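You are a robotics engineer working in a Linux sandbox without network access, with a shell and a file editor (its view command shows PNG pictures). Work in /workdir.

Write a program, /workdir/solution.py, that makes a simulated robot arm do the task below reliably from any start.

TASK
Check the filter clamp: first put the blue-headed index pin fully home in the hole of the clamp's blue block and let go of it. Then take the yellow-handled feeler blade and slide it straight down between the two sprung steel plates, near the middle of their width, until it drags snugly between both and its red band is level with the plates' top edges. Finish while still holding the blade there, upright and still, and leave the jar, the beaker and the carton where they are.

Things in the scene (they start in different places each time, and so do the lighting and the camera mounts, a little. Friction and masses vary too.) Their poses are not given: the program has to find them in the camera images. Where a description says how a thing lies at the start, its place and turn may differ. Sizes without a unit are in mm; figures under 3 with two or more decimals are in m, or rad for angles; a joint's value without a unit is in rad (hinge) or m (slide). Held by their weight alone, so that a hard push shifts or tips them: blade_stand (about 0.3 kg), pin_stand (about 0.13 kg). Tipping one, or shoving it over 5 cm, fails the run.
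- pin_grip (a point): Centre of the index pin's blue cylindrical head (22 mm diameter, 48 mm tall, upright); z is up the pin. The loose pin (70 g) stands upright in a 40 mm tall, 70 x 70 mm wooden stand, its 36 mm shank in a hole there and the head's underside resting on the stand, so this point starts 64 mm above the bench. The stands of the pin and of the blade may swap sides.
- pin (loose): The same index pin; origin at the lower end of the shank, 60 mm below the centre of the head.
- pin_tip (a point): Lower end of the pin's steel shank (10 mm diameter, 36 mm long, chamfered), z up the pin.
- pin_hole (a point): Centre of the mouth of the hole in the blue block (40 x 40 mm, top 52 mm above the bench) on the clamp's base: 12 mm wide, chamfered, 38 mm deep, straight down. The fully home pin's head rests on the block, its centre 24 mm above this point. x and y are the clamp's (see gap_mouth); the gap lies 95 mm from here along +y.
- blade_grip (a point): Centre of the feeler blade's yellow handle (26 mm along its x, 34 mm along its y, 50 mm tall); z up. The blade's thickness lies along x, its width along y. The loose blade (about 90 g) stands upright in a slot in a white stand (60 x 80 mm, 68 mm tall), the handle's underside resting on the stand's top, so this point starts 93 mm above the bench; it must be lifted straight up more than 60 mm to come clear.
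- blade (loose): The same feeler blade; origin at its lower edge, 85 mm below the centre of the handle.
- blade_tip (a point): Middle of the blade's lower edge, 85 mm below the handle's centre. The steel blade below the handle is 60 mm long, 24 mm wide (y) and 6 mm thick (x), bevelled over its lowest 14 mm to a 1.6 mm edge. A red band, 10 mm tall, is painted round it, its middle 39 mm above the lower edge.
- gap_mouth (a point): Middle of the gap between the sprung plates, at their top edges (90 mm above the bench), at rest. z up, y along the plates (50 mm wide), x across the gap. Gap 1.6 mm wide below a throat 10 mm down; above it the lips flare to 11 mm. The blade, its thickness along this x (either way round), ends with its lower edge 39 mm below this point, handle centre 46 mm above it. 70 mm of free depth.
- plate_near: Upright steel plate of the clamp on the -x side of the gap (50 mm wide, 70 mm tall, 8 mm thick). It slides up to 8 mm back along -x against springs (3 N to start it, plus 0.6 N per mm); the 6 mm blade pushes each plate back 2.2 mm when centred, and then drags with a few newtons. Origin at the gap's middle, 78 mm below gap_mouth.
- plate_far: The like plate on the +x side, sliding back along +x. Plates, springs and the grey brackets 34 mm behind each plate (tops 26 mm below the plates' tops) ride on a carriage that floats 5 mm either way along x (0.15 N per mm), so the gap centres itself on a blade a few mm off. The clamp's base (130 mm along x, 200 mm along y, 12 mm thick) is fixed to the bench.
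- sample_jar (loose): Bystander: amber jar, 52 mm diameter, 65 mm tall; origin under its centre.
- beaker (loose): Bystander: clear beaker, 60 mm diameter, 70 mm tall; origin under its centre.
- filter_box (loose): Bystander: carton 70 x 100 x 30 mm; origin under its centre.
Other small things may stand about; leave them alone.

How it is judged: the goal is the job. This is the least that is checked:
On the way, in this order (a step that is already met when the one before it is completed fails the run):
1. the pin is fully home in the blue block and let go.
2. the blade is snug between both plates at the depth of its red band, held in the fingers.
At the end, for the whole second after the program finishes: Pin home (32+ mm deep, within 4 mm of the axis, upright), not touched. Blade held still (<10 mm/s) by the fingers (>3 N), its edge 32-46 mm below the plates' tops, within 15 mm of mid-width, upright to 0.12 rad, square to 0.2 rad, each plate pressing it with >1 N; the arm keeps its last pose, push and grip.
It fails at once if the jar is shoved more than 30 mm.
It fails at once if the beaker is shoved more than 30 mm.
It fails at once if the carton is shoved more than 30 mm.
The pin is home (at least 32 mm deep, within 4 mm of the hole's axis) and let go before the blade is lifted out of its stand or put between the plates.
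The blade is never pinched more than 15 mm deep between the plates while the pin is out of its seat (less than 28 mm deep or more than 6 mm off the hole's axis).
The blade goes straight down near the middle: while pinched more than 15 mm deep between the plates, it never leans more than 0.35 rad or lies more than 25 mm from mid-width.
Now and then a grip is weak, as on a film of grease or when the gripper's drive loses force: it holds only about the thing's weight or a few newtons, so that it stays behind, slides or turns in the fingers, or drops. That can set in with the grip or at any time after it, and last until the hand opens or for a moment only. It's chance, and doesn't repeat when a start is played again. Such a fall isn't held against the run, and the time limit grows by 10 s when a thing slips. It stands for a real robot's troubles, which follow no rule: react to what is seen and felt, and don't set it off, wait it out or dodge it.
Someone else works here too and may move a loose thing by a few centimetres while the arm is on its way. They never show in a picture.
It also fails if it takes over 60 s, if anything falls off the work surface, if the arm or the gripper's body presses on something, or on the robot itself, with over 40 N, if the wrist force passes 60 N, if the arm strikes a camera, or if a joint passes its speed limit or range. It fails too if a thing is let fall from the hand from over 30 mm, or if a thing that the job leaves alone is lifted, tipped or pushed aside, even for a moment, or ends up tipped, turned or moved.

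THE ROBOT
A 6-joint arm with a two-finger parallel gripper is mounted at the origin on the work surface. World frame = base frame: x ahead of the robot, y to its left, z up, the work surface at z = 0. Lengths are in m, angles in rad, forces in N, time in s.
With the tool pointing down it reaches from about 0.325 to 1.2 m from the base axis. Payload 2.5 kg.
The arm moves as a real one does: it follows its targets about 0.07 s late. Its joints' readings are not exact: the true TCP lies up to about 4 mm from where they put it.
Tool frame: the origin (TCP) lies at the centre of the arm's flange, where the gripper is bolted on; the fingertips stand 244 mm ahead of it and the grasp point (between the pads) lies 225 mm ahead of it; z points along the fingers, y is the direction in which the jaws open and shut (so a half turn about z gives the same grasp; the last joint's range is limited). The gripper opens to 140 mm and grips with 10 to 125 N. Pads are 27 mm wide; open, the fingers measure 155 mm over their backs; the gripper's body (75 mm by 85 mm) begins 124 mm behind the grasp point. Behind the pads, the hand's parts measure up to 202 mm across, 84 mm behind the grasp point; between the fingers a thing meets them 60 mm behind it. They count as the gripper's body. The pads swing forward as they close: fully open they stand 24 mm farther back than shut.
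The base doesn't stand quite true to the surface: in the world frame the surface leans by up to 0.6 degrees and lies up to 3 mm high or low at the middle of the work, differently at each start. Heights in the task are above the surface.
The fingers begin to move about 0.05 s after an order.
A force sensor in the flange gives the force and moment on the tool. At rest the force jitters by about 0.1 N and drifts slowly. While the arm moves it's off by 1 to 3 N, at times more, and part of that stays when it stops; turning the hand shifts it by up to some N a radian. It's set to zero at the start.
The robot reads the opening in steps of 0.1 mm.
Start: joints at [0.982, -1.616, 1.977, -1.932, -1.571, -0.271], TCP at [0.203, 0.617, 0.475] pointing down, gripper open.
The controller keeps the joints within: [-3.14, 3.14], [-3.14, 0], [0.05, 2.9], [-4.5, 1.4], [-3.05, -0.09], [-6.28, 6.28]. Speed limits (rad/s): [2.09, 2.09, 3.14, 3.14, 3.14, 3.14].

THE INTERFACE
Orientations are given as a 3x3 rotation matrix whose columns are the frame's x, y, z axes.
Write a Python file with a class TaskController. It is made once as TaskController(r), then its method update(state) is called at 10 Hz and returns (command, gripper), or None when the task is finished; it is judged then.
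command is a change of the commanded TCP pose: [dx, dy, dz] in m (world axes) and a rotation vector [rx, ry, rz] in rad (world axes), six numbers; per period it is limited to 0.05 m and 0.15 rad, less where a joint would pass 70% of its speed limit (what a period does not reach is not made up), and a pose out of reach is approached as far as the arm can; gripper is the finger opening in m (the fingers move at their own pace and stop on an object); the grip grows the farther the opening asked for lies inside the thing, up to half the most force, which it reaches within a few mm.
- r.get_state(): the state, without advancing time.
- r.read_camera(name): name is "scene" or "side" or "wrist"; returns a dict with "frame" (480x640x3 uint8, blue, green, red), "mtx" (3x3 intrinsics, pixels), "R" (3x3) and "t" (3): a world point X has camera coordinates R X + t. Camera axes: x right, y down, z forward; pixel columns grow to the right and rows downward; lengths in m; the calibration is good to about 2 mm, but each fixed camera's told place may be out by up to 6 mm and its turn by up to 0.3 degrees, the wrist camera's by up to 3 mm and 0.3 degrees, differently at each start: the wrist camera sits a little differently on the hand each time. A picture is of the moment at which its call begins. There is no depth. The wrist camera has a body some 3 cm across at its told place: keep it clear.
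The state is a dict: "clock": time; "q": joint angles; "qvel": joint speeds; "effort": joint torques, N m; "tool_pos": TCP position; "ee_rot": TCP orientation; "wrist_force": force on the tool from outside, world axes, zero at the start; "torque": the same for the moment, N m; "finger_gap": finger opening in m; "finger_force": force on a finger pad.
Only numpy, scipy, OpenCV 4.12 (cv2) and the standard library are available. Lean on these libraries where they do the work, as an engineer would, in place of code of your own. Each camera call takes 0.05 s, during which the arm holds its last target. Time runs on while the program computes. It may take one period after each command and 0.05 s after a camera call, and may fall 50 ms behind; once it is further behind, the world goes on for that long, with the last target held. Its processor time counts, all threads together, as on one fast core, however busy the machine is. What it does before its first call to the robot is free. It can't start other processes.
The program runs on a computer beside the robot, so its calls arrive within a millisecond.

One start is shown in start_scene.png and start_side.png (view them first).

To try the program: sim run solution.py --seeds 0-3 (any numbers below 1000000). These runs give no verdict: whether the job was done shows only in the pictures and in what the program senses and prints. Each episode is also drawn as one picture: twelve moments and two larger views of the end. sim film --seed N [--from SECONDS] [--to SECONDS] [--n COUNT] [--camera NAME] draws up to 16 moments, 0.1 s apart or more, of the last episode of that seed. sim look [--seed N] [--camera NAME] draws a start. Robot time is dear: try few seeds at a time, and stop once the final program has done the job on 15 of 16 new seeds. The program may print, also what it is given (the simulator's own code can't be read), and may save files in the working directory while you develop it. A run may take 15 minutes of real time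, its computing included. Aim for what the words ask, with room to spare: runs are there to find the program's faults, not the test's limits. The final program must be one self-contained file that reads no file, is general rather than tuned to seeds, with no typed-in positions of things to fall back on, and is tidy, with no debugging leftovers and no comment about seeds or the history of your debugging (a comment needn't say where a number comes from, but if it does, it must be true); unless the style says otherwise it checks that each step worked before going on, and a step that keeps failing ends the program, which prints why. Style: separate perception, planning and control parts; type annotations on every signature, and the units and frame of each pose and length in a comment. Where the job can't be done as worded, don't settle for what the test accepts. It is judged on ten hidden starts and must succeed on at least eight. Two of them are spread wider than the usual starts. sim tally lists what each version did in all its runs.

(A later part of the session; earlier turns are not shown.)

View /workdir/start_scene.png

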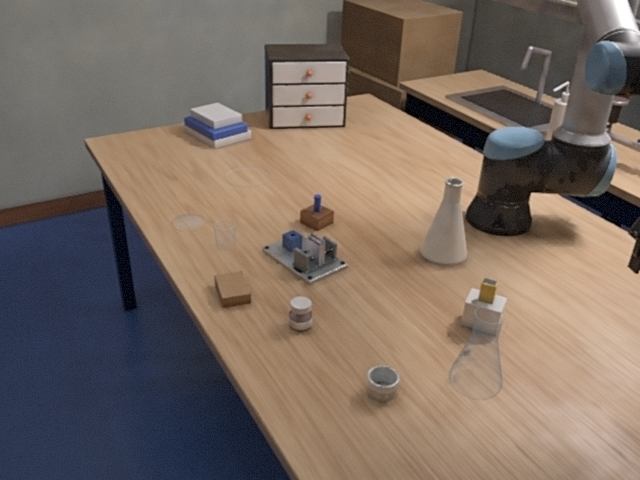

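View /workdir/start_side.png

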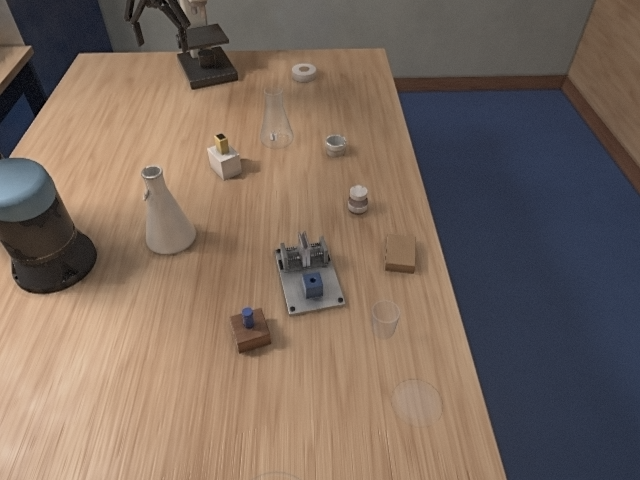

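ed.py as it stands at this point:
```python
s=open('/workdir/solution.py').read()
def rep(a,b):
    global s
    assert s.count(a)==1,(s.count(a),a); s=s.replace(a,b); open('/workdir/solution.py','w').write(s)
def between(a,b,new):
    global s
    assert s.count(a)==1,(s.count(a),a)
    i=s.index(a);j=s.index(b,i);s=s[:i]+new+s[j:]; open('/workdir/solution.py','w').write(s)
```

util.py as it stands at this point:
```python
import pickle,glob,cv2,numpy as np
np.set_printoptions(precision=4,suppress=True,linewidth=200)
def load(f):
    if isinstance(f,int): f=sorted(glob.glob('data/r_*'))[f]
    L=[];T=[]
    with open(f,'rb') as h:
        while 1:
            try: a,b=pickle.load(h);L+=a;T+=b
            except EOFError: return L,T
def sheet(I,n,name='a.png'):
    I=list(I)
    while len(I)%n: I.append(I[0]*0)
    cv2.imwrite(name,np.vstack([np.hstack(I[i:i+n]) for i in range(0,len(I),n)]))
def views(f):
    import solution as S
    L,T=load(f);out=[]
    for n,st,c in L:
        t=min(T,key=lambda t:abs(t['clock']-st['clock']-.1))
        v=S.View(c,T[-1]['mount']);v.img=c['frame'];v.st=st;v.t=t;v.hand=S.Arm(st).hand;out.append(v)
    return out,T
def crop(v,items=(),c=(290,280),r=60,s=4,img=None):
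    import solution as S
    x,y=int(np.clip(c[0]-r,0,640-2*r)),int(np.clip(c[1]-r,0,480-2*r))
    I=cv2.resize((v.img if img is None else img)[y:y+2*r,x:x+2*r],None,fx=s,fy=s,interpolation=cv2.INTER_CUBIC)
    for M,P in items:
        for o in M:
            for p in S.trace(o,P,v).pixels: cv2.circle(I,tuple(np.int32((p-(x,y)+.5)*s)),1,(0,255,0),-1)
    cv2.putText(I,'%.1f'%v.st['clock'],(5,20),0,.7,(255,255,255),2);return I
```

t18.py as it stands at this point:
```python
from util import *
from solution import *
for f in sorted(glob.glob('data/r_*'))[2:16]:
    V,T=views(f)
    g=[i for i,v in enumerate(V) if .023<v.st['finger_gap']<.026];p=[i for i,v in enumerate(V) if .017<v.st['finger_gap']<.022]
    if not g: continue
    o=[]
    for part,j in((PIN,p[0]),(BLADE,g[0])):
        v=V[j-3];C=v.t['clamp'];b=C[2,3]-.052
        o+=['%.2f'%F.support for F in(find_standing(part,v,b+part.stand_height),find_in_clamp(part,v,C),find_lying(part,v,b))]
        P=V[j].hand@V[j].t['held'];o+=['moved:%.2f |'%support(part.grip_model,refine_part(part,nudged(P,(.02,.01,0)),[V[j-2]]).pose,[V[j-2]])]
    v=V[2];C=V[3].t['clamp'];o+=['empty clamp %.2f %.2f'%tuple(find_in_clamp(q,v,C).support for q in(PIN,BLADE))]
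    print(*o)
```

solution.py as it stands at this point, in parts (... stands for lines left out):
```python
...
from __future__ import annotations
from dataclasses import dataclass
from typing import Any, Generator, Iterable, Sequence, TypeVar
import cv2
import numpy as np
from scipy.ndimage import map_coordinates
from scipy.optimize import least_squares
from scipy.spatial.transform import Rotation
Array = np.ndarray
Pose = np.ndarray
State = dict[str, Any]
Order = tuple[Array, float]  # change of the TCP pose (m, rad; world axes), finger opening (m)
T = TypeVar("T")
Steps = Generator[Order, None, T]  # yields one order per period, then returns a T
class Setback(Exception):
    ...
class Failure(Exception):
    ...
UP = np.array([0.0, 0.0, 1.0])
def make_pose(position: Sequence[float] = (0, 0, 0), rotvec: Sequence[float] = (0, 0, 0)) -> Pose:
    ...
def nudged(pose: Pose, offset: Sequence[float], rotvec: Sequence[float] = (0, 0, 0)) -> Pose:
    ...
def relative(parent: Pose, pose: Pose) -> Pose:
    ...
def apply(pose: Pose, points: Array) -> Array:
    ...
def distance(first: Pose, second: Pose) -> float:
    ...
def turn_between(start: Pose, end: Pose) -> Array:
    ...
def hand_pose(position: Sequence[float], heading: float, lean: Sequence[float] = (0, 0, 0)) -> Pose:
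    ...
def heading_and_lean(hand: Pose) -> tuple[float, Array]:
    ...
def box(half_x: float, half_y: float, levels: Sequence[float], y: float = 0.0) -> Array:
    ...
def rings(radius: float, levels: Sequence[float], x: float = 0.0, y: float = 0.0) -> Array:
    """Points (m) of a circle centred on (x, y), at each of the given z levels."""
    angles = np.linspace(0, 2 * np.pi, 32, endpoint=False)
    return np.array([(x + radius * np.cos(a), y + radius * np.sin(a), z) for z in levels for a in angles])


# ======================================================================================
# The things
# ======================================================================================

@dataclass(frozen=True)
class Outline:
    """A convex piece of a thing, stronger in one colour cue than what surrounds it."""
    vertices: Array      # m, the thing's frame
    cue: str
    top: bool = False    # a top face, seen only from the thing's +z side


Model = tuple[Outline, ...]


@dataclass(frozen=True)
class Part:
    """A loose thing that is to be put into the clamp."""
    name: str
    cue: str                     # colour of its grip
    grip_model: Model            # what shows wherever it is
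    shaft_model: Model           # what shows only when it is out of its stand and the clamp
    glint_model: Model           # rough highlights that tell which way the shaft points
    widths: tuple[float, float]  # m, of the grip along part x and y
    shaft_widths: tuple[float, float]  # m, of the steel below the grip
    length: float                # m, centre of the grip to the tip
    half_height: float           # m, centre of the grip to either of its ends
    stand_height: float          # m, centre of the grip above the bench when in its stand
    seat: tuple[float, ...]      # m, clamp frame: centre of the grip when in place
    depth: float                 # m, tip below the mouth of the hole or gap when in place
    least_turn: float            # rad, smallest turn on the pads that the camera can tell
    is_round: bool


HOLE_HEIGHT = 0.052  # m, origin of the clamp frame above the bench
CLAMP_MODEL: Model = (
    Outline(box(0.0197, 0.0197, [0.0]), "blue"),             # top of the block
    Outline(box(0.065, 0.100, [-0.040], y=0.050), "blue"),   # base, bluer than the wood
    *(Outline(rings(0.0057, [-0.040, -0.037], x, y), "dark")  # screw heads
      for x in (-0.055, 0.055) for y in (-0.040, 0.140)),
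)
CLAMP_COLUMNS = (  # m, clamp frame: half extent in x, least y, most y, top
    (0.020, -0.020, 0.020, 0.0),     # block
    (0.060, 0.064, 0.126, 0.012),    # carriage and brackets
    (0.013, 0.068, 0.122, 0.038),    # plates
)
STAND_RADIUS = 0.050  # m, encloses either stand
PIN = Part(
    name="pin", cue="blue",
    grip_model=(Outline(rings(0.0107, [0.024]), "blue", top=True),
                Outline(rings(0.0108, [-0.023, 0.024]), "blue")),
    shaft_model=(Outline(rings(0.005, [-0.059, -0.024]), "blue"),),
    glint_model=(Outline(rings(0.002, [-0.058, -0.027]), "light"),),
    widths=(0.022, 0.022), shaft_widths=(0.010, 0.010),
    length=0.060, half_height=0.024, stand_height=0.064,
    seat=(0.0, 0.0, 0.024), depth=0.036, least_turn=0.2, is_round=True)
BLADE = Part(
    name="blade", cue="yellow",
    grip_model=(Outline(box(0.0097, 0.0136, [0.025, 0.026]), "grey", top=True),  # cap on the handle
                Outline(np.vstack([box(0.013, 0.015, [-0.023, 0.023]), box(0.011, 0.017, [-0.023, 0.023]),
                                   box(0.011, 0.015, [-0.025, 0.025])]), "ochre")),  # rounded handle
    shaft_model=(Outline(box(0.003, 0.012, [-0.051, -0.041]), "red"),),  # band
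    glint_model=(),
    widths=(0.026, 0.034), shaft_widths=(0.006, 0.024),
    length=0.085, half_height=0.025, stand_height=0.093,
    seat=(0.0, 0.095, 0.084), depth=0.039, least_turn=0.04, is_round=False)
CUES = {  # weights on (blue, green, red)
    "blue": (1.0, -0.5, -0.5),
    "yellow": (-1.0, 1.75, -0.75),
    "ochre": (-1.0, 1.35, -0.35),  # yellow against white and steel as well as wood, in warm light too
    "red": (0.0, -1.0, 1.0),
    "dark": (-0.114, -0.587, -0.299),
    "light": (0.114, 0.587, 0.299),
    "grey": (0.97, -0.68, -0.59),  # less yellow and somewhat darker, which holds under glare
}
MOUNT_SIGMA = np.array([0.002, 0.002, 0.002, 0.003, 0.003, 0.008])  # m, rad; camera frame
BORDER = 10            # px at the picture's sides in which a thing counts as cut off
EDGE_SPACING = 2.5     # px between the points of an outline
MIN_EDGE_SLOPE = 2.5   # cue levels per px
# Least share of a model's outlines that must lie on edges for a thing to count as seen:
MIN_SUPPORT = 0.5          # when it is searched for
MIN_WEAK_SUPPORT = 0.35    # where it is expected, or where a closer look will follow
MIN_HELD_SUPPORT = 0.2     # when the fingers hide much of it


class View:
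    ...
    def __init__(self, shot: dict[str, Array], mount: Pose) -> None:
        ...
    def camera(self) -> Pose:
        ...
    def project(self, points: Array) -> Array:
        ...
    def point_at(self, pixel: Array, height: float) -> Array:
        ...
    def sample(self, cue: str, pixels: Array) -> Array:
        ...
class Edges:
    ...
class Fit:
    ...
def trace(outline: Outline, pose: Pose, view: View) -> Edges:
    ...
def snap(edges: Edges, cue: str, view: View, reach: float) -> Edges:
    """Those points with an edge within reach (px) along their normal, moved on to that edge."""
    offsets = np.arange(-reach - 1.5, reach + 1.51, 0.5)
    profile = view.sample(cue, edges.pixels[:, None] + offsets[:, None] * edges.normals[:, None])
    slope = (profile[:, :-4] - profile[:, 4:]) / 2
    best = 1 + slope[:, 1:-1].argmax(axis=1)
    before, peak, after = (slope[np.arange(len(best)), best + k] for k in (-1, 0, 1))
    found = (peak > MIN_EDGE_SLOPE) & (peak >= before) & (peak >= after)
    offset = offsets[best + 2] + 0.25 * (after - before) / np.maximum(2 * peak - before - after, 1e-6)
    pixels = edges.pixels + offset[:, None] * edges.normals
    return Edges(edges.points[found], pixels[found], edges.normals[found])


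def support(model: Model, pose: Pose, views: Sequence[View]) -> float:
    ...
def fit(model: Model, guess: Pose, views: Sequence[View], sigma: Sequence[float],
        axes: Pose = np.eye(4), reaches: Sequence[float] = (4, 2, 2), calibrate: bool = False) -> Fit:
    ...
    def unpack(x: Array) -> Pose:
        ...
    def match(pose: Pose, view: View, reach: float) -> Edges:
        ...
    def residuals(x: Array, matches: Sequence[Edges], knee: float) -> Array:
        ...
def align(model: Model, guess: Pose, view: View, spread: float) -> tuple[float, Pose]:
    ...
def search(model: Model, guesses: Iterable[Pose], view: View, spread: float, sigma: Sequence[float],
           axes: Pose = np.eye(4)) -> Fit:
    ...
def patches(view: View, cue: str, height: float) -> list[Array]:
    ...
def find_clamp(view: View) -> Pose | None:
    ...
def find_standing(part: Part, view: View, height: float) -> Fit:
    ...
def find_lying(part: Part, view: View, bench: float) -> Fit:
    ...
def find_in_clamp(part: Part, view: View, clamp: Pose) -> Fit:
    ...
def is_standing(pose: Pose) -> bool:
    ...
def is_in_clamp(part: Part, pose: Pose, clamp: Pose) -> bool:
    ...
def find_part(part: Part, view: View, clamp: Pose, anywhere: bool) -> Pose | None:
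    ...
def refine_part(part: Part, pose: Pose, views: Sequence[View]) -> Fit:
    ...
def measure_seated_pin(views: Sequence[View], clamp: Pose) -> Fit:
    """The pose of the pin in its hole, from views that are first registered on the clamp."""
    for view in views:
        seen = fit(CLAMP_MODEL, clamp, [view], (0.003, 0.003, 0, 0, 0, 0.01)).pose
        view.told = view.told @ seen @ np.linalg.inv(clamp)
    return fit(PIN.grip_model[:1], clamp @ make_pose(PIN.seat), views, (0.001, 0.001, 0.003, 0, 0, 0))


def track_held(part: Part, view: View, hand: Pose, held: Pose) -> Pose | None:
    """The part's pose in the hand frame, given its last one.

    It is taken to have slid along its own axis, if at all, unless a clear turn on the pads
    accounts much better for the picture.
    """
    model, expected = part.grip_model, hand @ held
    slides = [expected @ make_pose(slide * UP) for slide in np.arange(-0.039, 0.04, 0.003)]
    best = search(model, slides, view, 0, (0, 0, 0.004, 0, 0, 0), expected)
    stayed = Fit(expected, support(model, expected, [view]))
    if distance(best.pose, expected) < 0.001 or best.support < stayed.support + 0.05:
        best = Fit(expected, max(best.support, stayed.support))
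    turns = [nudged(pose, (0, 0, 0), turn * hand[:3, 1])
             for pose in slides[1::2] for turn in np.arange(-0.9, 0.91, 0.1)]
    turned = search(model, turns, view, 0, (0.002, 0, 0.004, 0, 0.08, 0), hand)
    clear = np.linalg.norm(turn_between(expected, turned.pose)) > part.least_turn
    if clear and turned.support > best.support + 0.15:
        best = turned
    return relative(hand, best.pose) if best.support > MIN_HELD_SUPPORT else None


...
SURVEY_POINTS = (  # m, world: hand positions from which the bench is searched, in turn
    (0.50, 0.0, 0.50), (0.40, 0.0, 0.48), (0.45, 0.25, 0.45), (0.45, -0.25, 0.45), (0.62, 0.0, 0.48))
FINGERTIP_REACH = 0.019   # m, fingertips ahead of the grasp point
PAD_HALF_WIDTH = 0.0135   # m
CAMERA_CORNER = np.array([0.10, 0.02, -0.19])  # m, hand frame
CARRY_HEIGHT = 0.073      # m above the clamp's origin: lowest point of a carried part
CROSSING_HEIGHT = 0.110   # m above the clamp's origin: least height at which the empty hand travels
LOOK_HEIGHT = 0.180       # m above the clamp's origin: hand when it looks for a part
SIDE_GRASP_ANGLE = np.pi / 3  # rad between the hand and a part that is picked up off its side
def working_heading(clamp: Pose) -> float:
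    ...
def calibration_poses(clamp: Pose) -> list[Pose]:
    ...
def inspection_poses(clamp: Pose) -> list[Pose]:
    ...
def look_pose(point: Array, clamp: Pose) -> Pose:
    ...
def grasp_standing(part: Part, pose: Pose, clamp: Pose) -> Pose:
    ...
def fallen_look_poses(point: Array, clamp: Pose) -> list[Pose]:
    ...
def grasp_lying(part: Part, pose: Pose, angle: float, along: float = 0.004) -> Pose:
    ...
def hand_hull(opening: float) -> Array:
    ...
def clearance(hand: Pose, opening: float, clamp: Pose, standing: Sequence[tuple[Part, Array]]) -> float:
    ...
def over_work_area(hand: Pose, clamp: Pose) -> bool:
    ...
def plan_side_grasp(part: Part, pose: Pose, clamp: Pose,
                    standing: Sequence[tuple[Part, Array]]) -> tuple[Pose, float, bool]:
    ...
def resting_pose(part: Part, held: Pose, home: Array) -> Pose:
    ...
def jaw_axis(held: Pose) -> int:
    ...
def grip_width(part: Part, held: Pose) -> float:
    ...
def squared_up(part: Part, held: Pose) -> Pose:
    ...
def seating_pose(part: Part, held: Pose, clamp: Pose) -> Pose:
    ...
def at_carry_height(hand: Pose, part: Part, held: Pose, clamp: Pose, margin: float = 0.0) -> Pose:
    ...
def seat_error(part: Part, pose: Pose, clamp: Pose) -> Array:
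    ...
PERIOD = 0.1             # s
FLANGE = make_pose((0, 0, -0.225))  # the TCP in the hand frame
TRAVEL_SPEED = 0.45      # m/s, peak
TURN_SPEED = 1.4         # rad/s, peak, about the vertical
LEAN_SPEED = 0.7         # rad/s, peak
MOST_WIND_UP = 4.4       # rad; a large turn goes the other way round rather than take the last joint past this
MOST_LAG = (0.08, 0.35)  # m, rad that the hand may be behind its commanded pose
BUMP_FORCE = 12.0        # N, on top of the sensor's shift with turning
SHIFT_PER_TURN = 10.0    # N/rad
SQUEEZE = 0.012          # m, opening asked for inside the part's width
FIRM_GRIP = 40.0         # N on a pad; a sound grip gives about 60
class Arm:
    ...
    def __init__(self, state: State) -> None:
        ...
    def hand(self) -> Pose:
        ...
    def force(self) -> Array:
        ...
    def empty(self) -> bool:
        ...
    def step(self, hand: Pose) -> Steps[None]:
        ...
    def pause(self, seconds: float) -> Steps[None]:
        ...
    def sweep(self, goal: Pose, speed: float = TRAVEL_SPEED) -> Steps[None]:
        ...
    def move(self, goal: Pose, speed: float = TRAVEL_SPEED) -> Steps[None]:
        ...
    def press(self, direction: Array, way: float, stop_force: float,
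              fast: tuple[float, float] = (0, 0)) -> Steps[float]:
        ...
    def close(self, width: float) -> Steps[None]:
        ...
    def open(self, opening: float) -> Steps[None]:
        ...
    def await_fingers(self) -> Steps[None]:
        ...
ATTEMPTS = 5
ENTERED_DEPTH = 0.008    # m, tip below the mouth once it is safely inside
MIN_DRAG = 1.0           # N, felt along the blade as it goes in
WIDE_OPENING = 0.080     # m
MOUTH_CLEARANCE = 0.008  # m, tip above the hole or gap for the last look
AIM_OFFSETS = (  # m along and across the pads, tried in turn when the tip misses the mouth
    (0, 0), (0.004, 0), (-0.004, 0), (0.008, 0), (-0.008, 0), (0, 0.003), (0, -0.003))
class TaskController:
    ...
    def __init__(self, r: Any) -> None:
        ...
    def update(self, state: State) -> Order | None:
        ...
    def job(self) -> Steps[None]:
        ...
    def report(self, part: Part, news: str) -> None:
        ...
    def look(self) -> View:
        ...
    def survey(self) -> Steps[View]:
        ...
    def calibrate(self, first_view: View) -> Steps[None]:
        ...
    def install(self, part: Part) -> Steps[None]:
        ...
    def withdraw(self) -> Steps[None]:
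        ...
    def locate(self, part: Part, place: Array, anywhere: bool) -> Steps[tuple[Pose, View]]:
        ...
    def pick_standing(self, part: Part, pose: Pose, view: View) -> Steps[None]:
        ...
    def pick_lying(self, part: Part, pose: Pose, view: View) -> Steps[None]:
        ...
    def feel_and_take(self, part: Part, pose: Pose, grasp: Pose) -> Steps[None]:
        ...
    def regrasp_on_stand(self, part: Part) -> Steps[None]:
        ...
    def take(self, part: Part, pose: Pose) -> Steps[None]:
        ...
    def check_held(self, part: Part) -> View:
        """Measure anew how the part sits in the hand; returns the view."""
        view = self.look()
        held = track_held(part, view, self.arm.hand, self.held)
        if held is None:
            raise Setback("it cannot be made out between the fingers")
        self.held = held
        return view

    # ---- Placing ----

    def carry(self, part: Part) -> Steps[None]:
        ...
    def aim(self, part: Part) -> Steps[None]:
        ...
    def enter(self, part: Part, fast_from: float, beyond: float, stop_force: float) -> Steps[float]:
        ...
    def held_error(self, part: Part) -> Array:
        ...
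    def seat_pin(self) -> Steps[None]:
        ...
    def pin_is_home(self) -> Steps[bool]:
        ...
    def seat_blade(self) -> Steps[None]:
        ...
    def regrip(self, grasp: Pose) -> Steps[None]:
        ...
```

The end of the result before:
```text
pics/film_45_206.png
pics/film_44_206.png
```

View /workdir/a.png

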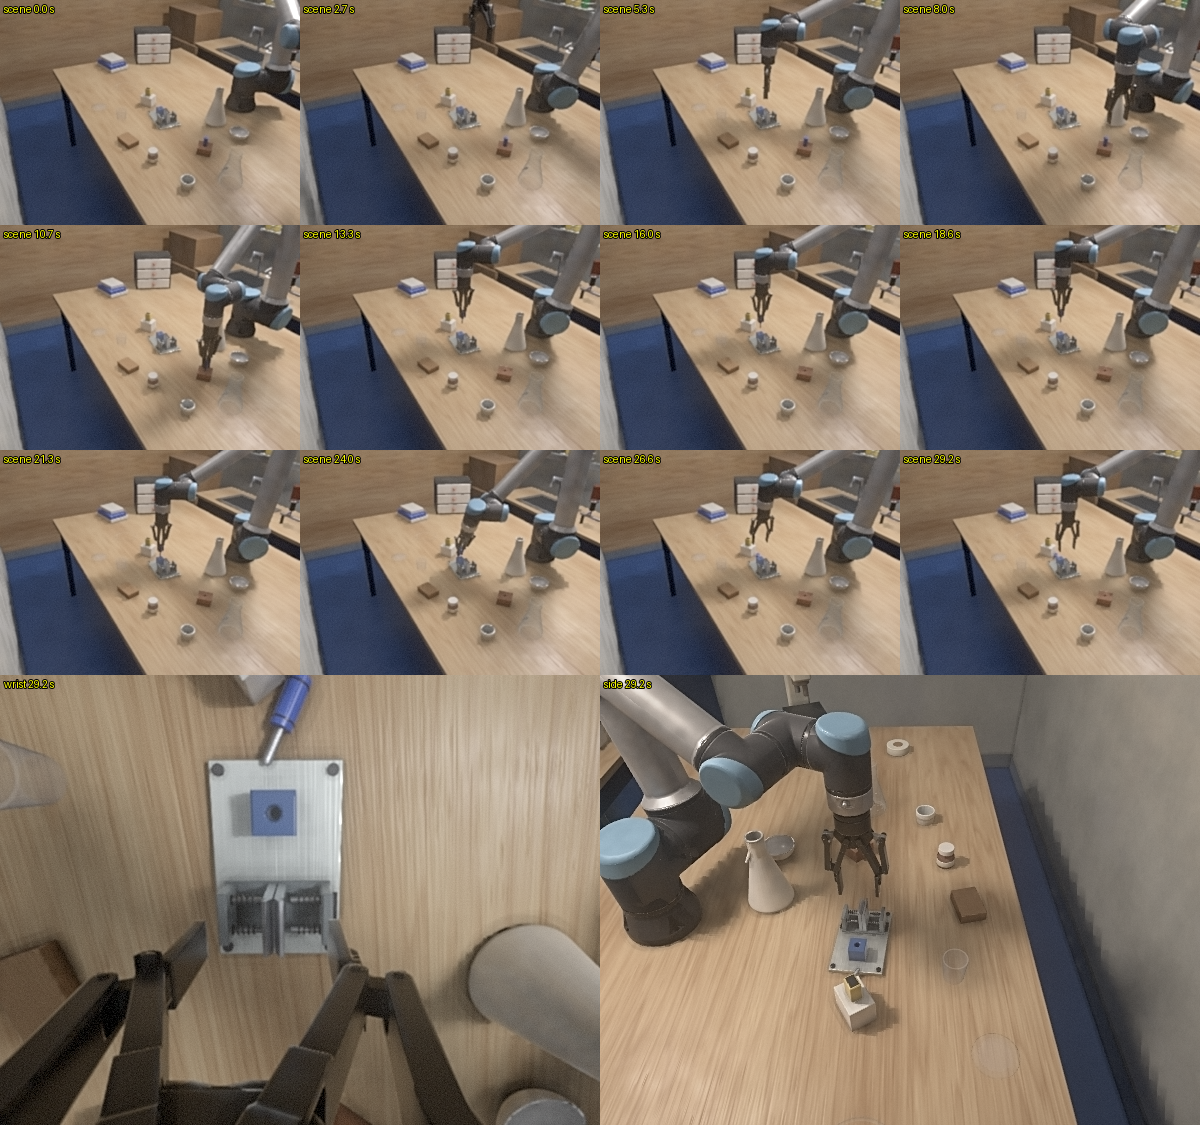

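```bash
cd /workdir; cp solution.py prev.py; python3 - <<'E'
from ed import *
rep("MIN_EDGE_SLOPE = 2.5   # cue levels per px","EDGE_SLOPES = ((30, 90), (1.2, 2.5))  # brightness levels, and the least cue change per px for an edge there")
rep("found = (peak > MIN_EDGE_SLOPE) &",'''least = np.interp(view.sample("light", edges.pixels), *EDGE_SLOPES)
    found = (peak > least) &''')
between("def track_held","# =====",'''def track_held(part: Part, view: View, hand: Pose, held: Pose) -> Fit:
    """The part's pose in the hand frame, given its last one.

    It can slide along its own axis and turn on the pads. Either is believed only if the part's
    top has moved in the picture and the new pose accounts much better for the edges.
    """
    model, expected = part.grip_model, hand @ held

    def top_shift(pose: Pose) -> float:
        """How far (px) a pose puts the part's top from where it was."""
        before, after = (view.project(apply(each, part.half_height * UP)) for each in (expected, pose))
        return float(np.linalg.norm(after - before))

    slides = [expected @ make_pose(slide * UP) for slide in np.arange(-0.039, 0.04, 0.003)]
    turns = [nudged(pose, (0, 0, 0), turn * hand[:3, 1])
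             for pose in slides[1::2] for turn in np.arange(-0.9, 0.91, 0.1)]
    slid = search(model, slides, view, 0, (0, 0, 0.004, 0, 0, 0), expected)
    turned = search(model, turns, view, 0, (0.002, 0, 0.004, 0, 0.08, 0), hand)
    best = Fit(expected, support(model, expected, [view]))
    if slid.support > best.support + 0.1 and slid.support > MIN_HELD_SUPPORT:
        best = slid if top_shift(slid.pose) > 1.2 else Fit(expected, slid.support)
    if (turned.support > max(best.support + 0.2, MIN_SUPPORT) and top_shift(turned.pose) > 4
            and np.linalg.norm(turn_between(expected, turned.pose)) > part.least_turn):
        best = turned
    return Fit(relative(hand, best.pose), best.support)


''')
rep("least_turn=0.04","least_turn=0.06")
rep('''        """Measure anew how the part sits in the hand; returns the view."""
        view = self.look()
        held = track_held(part, view, self.arm.hand, self.held)
        if held is None:
            raise Setback("it cannot be made out between the fingers")
        self.held = held
''','''        """Measure anew how the part sits in the hand; returns the view.

        A pin that is too dim to make out is taken not to have moved; it is checked once let go.
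        """
        view = self.look()
        found = track_held(part, view, self.arm.hand, self.held)
        if part is BLADE and found.support < MIN_HELD_SUPPORT:
            raise Setback("it cannot be made out between the fingers")
        self.held = found.pose
''')
E
cat > t20.py <<'E'
from util import *
from solution import *
import sys
from multiprocessing import Pool
cv2.setNumThreads(1)
def job(f):
    L,T=load(f);R=[];rng=np.random.default_rng(0);H=None
    for n,st,c in L:
        t=min(T,key=lambda t:abs(t['clock']-st['clock']-.1))
        if not(t['gripping'] and st['finger_gap']<.03 and st['finger_force']>55): H=None;continue
        if H is None: H=t['held'];continue
        if st['ee_rot'][2,2]>-.99 or abs(H[2,2])<.99 or abs(H[2,3]-.003)>.002 or abs(t['held'][2,3]-.003)>.008: continue
        part=PIN if st['finger_gap']<.022 else BLADE;h=Arm(st).hand
        for dim in(1,.6):
            c2=dict(c,frame=c['frame'] if dim==1 else np.uint8(np.clip(c['frame']*dim+rng.normal(0,3,c['frame'].shape[:2])[...,None],0,255)));v=View(c2,T[-1]['mount'])
            for k,G in enumerate((H,nudged(H,(0,0,.005)),nudged(H,(0,0,-.018)),nudged(H,(0,0,0),(0,.35,0)))):
                F=track_held(part,v,h,G);e=apply(F.pose,-part.length*UP)-apply(H,-part.length*UP)
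                R.append((part is PIN,dim,k,F.support,abs(e[0])*1e3,abs(e[2])*1e3))
    return R
R=np.array(sum(Pool(4).map(job,[f for f in sorted(glob.glob('data/r_*'))[2:] if not any(x in f for x in('078501','048351','123652'))]),[]))
for p in(1,0):
  for dim in(1,.6):
    for k,n in enumerate(('still','slid5','slid18','turn.35')):
        r=R[(R[:,0]==p)&(R[:,1]==dim)&(R[:,2]==k)];print('pin' if p else 'blade',dim,n,len(r),'sup min %.2f med %.2f'%(r[:,3].min(),np.median(r[:,3])),'lateral>2mm:',(r[:,4]>2).sum(),'axial>2.5mm:',(r[:,5]>2.5).sum(),'max',r[:,4:].max(0).round(1))
E
OMP_NUM_THREADS=1 OPENBLAS_NUM_THREADS=1 python3 t20.py; python3 t18.py
```

```text
pin 1 still 90 sup min 0.26 med 0.43 lateral>2mm: 0 axial>2.5mm: 0 max [0. 0.]
pin 1 slid5 90 sup min 0.27 med 0.44 lateral>2mm: 0 axial>2.5mm: 0 max [0.  1.3]
pin 1 slid18 90 sup min 0.27 med 0.45 lateral>2mm: 0 axial>2.5mm: 0 max [0.  1.3]
pin 1 turn.35 90 sup min 0.02 med 0.51 lateral>2mm: 84 axial>2.5mm: 14 max [25.8 10.7]
pin 0.6 still 90 sup min 0.24 med 0.43 lateral>2mm: 0 axial>2.5mm: 0 max [0.  1.6]
pin 0.6 slid5 90 sup min 0.25 med 0.44 lateral>2mm: 0 axial>2.5mm: 0 max [0.  1.7]
pin 0.6 slid18 90 sup min 0.26 med 0.44 lateral>2mm: 0 axial>2.5mm: 0 max [0.  1.6]
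pin 0.6 turn.35 90 sup min 0.02 med 0.50 lateral>2mm: 78 axial>2.5mm: 13 max [25.8 10.7]
blade 1 still 88 sup min 0.58 med 0.73 lateral>2mm: 0 axial>2.5mm: 0 max [0. 0.]
blade 1 slid5 88 sup min 0.60 med 0.73 lateral>2mm: 0 axial>2.5mm: 0 max [0.  0.8]
blade 1 slid18 88 sup min 0.60 med 0.73 lateral>2mm: 0 axial>2.5mm: 0 max [0.  0.8]
blade 1 turn.35 88 sup min 0.64 med 0.74 lateral>2mm: 19 axial>2.5mm: 0 max [9.2 1.1]
blade 0.6 still 88 sup min 0.56 med 0.70 lateral>2mm: 0 axial>2.5mm: 0 max [0.  1.6]
blade 0.6 slid5 88 sup min 0.57 med 0.70 lateral>2mm: 0 axial>2.5mm: 0 max [0.  1.6]
blade 0.6 slid18 88 sup min 0.57 med 0.70 lateral>2mm: 0 axial>2.5mm: 0 max [0.  1.6]
blade 0.6 turn.35 88 sup min 0.56 med 0.71 lateral>2mm: 13 axial>2.5mm: 0 max [9. 1.]
0.84 0.00 0.18 moved:0.15 | 0.96 0.33 0.42 moved:0.18 | empty clamp 0.00 0.24
0.90 0.00 0.33 moved:0.00 | 1.00 0.00 0.51 moved:0.13 | empty clamp 0.11 0.11
0.89 0.00 0.13 moved:0.15 | 1.00 0.20 0.51 moved:0.09 | empty clamp 0.00 0.24
0.86 0.00 0.18 moved:0.10 | 0.88 0.00 0.52 moved:0.15 | empty clamp 0.00 0.26
0.89 0.00 0.18 moved:0.00 | 0.98 0.00 0.51 moved:0.15 | empty clamp 0.23 0.26
0.89 0.00 0.20 moved:0.02 | 0.99 0.00 0.49 moved:0.17 | empty clamp 0.00 0.26
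0.88 0.00 0.18 moved:0.00 | 0.94 0.00 0.53 moved:0.13 | empty clamp 0.05 0.08
0.88 0.00 0.17 moved:0.16 | 0.98 0.00 0.53 moved:0.16 | empty clamp 0.26 0.27
0.87 0.08 0.25 moved:0.17 | 0.99 0.00 0.50 moved:0.12 | empty clamp 0.00 0.21
0.91 0.00 0.19 moved:0.17 | 0.99 0.00 0.53 moved:0.16 | empty clamp 0.07 0.22
0.86 0.00 0.17 moved:0.01 | 0.99 0.00 0.53 moved:0.10 | empty clamp 0.00 0.25
```

```bash
cd /workdir; awk 'length>120' solution.py; sim run solution.py --seeds 300-307 | grep -v "drawn\|printed:"
```

```text
seed 300: ran (36.6 s, 1.3 s of it while the program computed)
  peaks (forces smoothed over 0.04 s; joint_speed as a share of its limit): {'wrist_N': 13.52, 'joint_speed': 0.47}
    20.8 s, pin: let go, and seen [-0.1  0.7 -1.3] mm from home.
    24.5 s, blade: the grip is weak; taking it again.
    33.4 s, blade: seen [-0. -0. 14.] mm from its place, leaning 0.00 rad, after dragging with 3.1 N.
    35.2 s, blade: seen [-0.  0. -0.] mm from its place, leaning 0.00 rad, after dragging with 3.1 N.
    Done: the pin is home and the blade is held between the plates.
seed 301: ran (36.76 s, 1.36 s of it while the program computed)
  peaks (forces smoothed over 0.04 s; joint_speed as a share of its limit): {'wrist_N': 16.73, 'joint_speed': 0.46}
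    19.5 s, pin: let go, and seen [1.3 0.3 0.2] mm from home.
    24.0 s, blade: the grip is weak; taking it again.
    33.6 s, blade: seen [-0.  0. 14.] mm from its place, leaning 0.00 rad, after dragging with 2.9 N.
    35.3 s, blade: seen [ 0. -0.  0.] mm from its place, leaning 0.00 rad, after dragging with 2.9 N.
    Done: the pin is home and the blade is held between the plates.
seed 302: ran (33.42 s, 1.27 s of it while the program computed)
  peaks (forces smoothed over 0.04 s; joint_speed as a share of its limit): {'wrist_N': 14.14, 'joint_speed': 0.48}
    19.3 s, pin: let go, and seen [ 0.9  0.8 -1.7] mm from home.
    30.2 s, blade: seen [ 0.  0. 14.] mm from its place, leaning 0.00 rad, after dragging with 3.0 N.
    32.0 s, blade: seen [0.1 0.  0. ] mm from its place, leaning 0.00 rad, after dragging with 3.0 N.
    Done: the pin is home and the blade is held between the plates.
seed 303: ran (35.71 s, 1.26 s of it while the program computed)
  peaks (forces smoothed over 0.04 s; joint_speed as a share of its limit): {'wrist_N': 17.13, 'joint_speed': 0.47}
    21.3 s, pin: let go, and seen [ 0.8  0.6 -2.8] mm from home.
    32.5 s, blade: seen [ 0.2 -0.1 14.1] mm from its place, leaning 0.00 rad, after dragging with 2.6 N.
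    34.3 s, blade: seen [0.1 0.  0. ] mm from its place, leaning 0.00 rad, after dragging with 2.6 N.
    Done: the pin is home and the blade is held between the plates.
seed 304: ran (33.68 s, 1.23 s of it while the program computed)
  peaks (forces smoothed over 0.04 s; joint_speed as a share of its limit): {'wrist_N': 11.91, 'joint_speed': 0.64}
    19.4 s, pin: let go, and seen [ 0.5  0.6 -0.4] mm from home.
    30.5 s, blade: seen [ 0.1 -0.1 14.1] mm from its place, leaning 0.00 rad, after dragging with 3.0 N.
    32.3 s, blade: seen [ 0. -0.  0.] mm from its place, leaning 0.00 rad, after dragging with 3.0 N.
    Done: the pin is home and the blade is held between the plates.
seed 305: ran (36.16 s, 1.36 s of it while the program computed)
  peaks (forces smoothed over 0.04 s; joint_speed as a share of its limit): {'wrist_N': 14.67, 'joint_speed': 0.48}
    20.1 s, pin: let go, and seen [ 0.5  0.4 -0.1] mm from home.
    23.9 s, blade: the grip is weak; taking it again.
    33.0 s, blade: seen [ 0. -0. 14.] mm from its place, leaning 0.00 rad, after dragging with 2.6 N.
    34.7 s, blade: seen [-0. -0.  0.] mm from its place, leaning 0.00 rad, after dragging with 2.6 N.
    Done: the pin is home and the blade is held between the plates.
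seed 306: ran (34.02 s, 1.27 s of it while the program computed)
  peaks (forces smoothed over 0.04 s; joint_speed as a share of its limit): {'wrist_N': 12.11, 'joint_speed': 0.47}
    20.8 s, pin: let go, and seen [-0.1  0.8 -0.9] mm from home.
    30.9 s, blade: seen [ 0. -0. 14.] mm from its place, leaning 0.00 rad, after dragging with 3.0 N.
    32.6 s, blade: seen [ 0. -0.  0.] mm from its place, leaning 0.00 rad, after dragging with 3.0 N.
    Done: the pin is home and the blade is held between the plates.
seed 307: ran (35.84 s, 1.34 s of it while the program computed)
  peaks (forces smoothed over 0.04 s; joint_speed as a share of its limit): {'wrist_N': 14.08, 'joint_speed': 0.47}
    19.9 s, pin: let go, and seen [ 0.4  0.6 -0.8] mm from home.
    23.6 s, blade: the grip is weak; taking it again.
    32.7 s, blade: seen [ 0.1 -0.  14. ] mm from its place, leaning 0.00 rad, after dragging with 3.1 N.
    34.4 s, blade: seen [ 0.  -0.   0.1] mm from its place, leaning 0.00 rad, after dragging with 3.1 N.
    Done: the pin is home and the blade is held between the plates.
8 run
```

```bash
cd /workdir; sim run solution.py --seeds 308-315 | grep -v "drawn\|printed:\| 14\.\?[0-9]* *\] mm"; python3 - <<'E'
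import cv2,glob,numpy as np
F=[sorted(glob.glob(f'pics/film_*_{s}.png'))[-1] for s in range(300,316)]
I=[cv2.imread(f) for f in F]
def sheet(I,n,name): cv2.imwrite(name,np.vstack([np.hstack(I[i:i+n]) for i in range(0,len(I),n)]))
sheet([np.hstack([i[715:1015,180:380],cv2.resize(i[775:1075,740:1040],(300,300))]) for i in I],4,'a.png')
sheet([np.hstack([i[50:225,30:270],i[500:675,930:1170]]) for i in I],4,'b.png')
E
```

View /workdir/a.png

View /workdir/b.png

```text
seed 308: ran (34.56 s, 1.31 s of it while the program computed)
  peaks (forces smoothed over 0.04 s; joint_speed as a share of its limit): {'wrist_N': 14.29, 'joint_speed': 0.47}
    21.0 s, pin: let go, and seen [ 0.2  0.7 -1.2] mm from home.
    33.1 s, blade: seen [ 0.1 -0.   0.1] mm from its place, leaning 0.00 rad, after dragging with 2.5 N.
    Done: the pin is home and the blade is held between the plates.
seed 309: ran (34.27 s, 1.22 s of it while the program computed)
  peaks (forces smoothed over 0.04 s; joint_speed as a share of its limit): {'wrist_N': 7.64, 'joint_speed': 0.47}
    19.8 s, pin: let go, and seen [ 0.1  0.7 -1. ] mm from home.
    32.8 s, blade: seen [ 0.1 -0.   0.1] mm from its place, leaning 0.00 rad, after dragging with 3.0 N.
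    Done: the pin is home and the blade is held between the plates.
seed 310: ran (34.73 s, 1.28 s of it while the program computed)
  peaks (forces smoothed over 0.04 s; joint_speed as a share of its limit): {'wrist_N': 9.82, 'joint_speed': 0.51}
    21.0 s, pin: let go, and seen [ 0.7  0.4 -1.4] mm from home.
    33.3 s, blade: seen [ 0. -0.  0.] mm from its place, leaning 0.00 rad, after dragging with 3.0 N.
    Done: the pin is home and the blade is held between the plates.
seed 311: ran (33.62 s, 1.27 s of it while the program computed)
  peaks (forces smoothed over 0.04 s; joint_speed as a share of its limit): {'wrist_N': 13.44, 'joint_speed': 0.47}
    19.1 s, pin: let go, and seen [ 0.5  0.5 -1. ] mm from home.
    32.2 s, blade: seen [0. 0. 0.] mm from its place, leaning 0.00 rad, after dragging with 3.3 N.
    Done: the pin is home and the blade is held between the plates.
seed 312: ran (35.5 s, 1.25 s of it while the program computed)
  peaks (forces smoothed over 0.04 s; joint_speed as a share of its limit): {'wrist_N': 8.99, 'joint_speed': 0.48}
    21.1 s, pin: let go, and seen [ 0.4  0.3 -1. ] mm from home.
    34.1 s, blade: seen [0.1 0.  0. ] mm from its place, leaning 0.00 rad, after dragging with 3.1 N.
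    Done: the pin is home and the blade is held between the plates.
seed 313: ran (33.91 s, 1.36 s of it while the program computed)
  peaks (forces smoothed over 0.04 s; joint_speed as a share of its limit): {'wrist_N': 28.15, 'joint_speed': 0.47}
    19.5 s, pin: let go, and seen [ 0.9 -0.2 -0.8] mm from home.
    32.5 s, blade: seen [ 0. -0.  0.] mm from its place, leaning 0.00 rad, after dragging with 2.7 N.
    Done: the pin is home and the blade is held between the plates.
seed 314: ran (34.13 s, 1.27 s of it while the program computed)
  peaks (forces smoothed over 0.04 s; joint_speed as a share of its limit): {'wrist_N': 24.64, 'joint_speed': 0.47}
    20.1 s, pin: let go, and seen [ 0.6  0.1 -0.2] mm from home.
    32.7 s, blade: seen [ 0. -0.  0.] mm from its place, leaning 0.00 rad, after dragging with 2.2 N.
    Done: the pin is home and the blade is held between the plates.
seed 315: ran (32.62 s, 1.37 s of it while the program computed)
  peaks (forces smoothed over 0.04 s; joint_speed as a share of its limit): {'wrist_N': 28.14, 'joint_speed': 0.47}
    19.3 s, pin: let go, and seen [ 1.5  0.2 -1. ] mm from home.
    31.2 s, blade: seen [ 0.1 -0.   0.1] mm from its place, leaning 0.00 rad, after dragging with 3.4 N.
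    Done: the pin is home and the blade is held between the plates.
8 run
```

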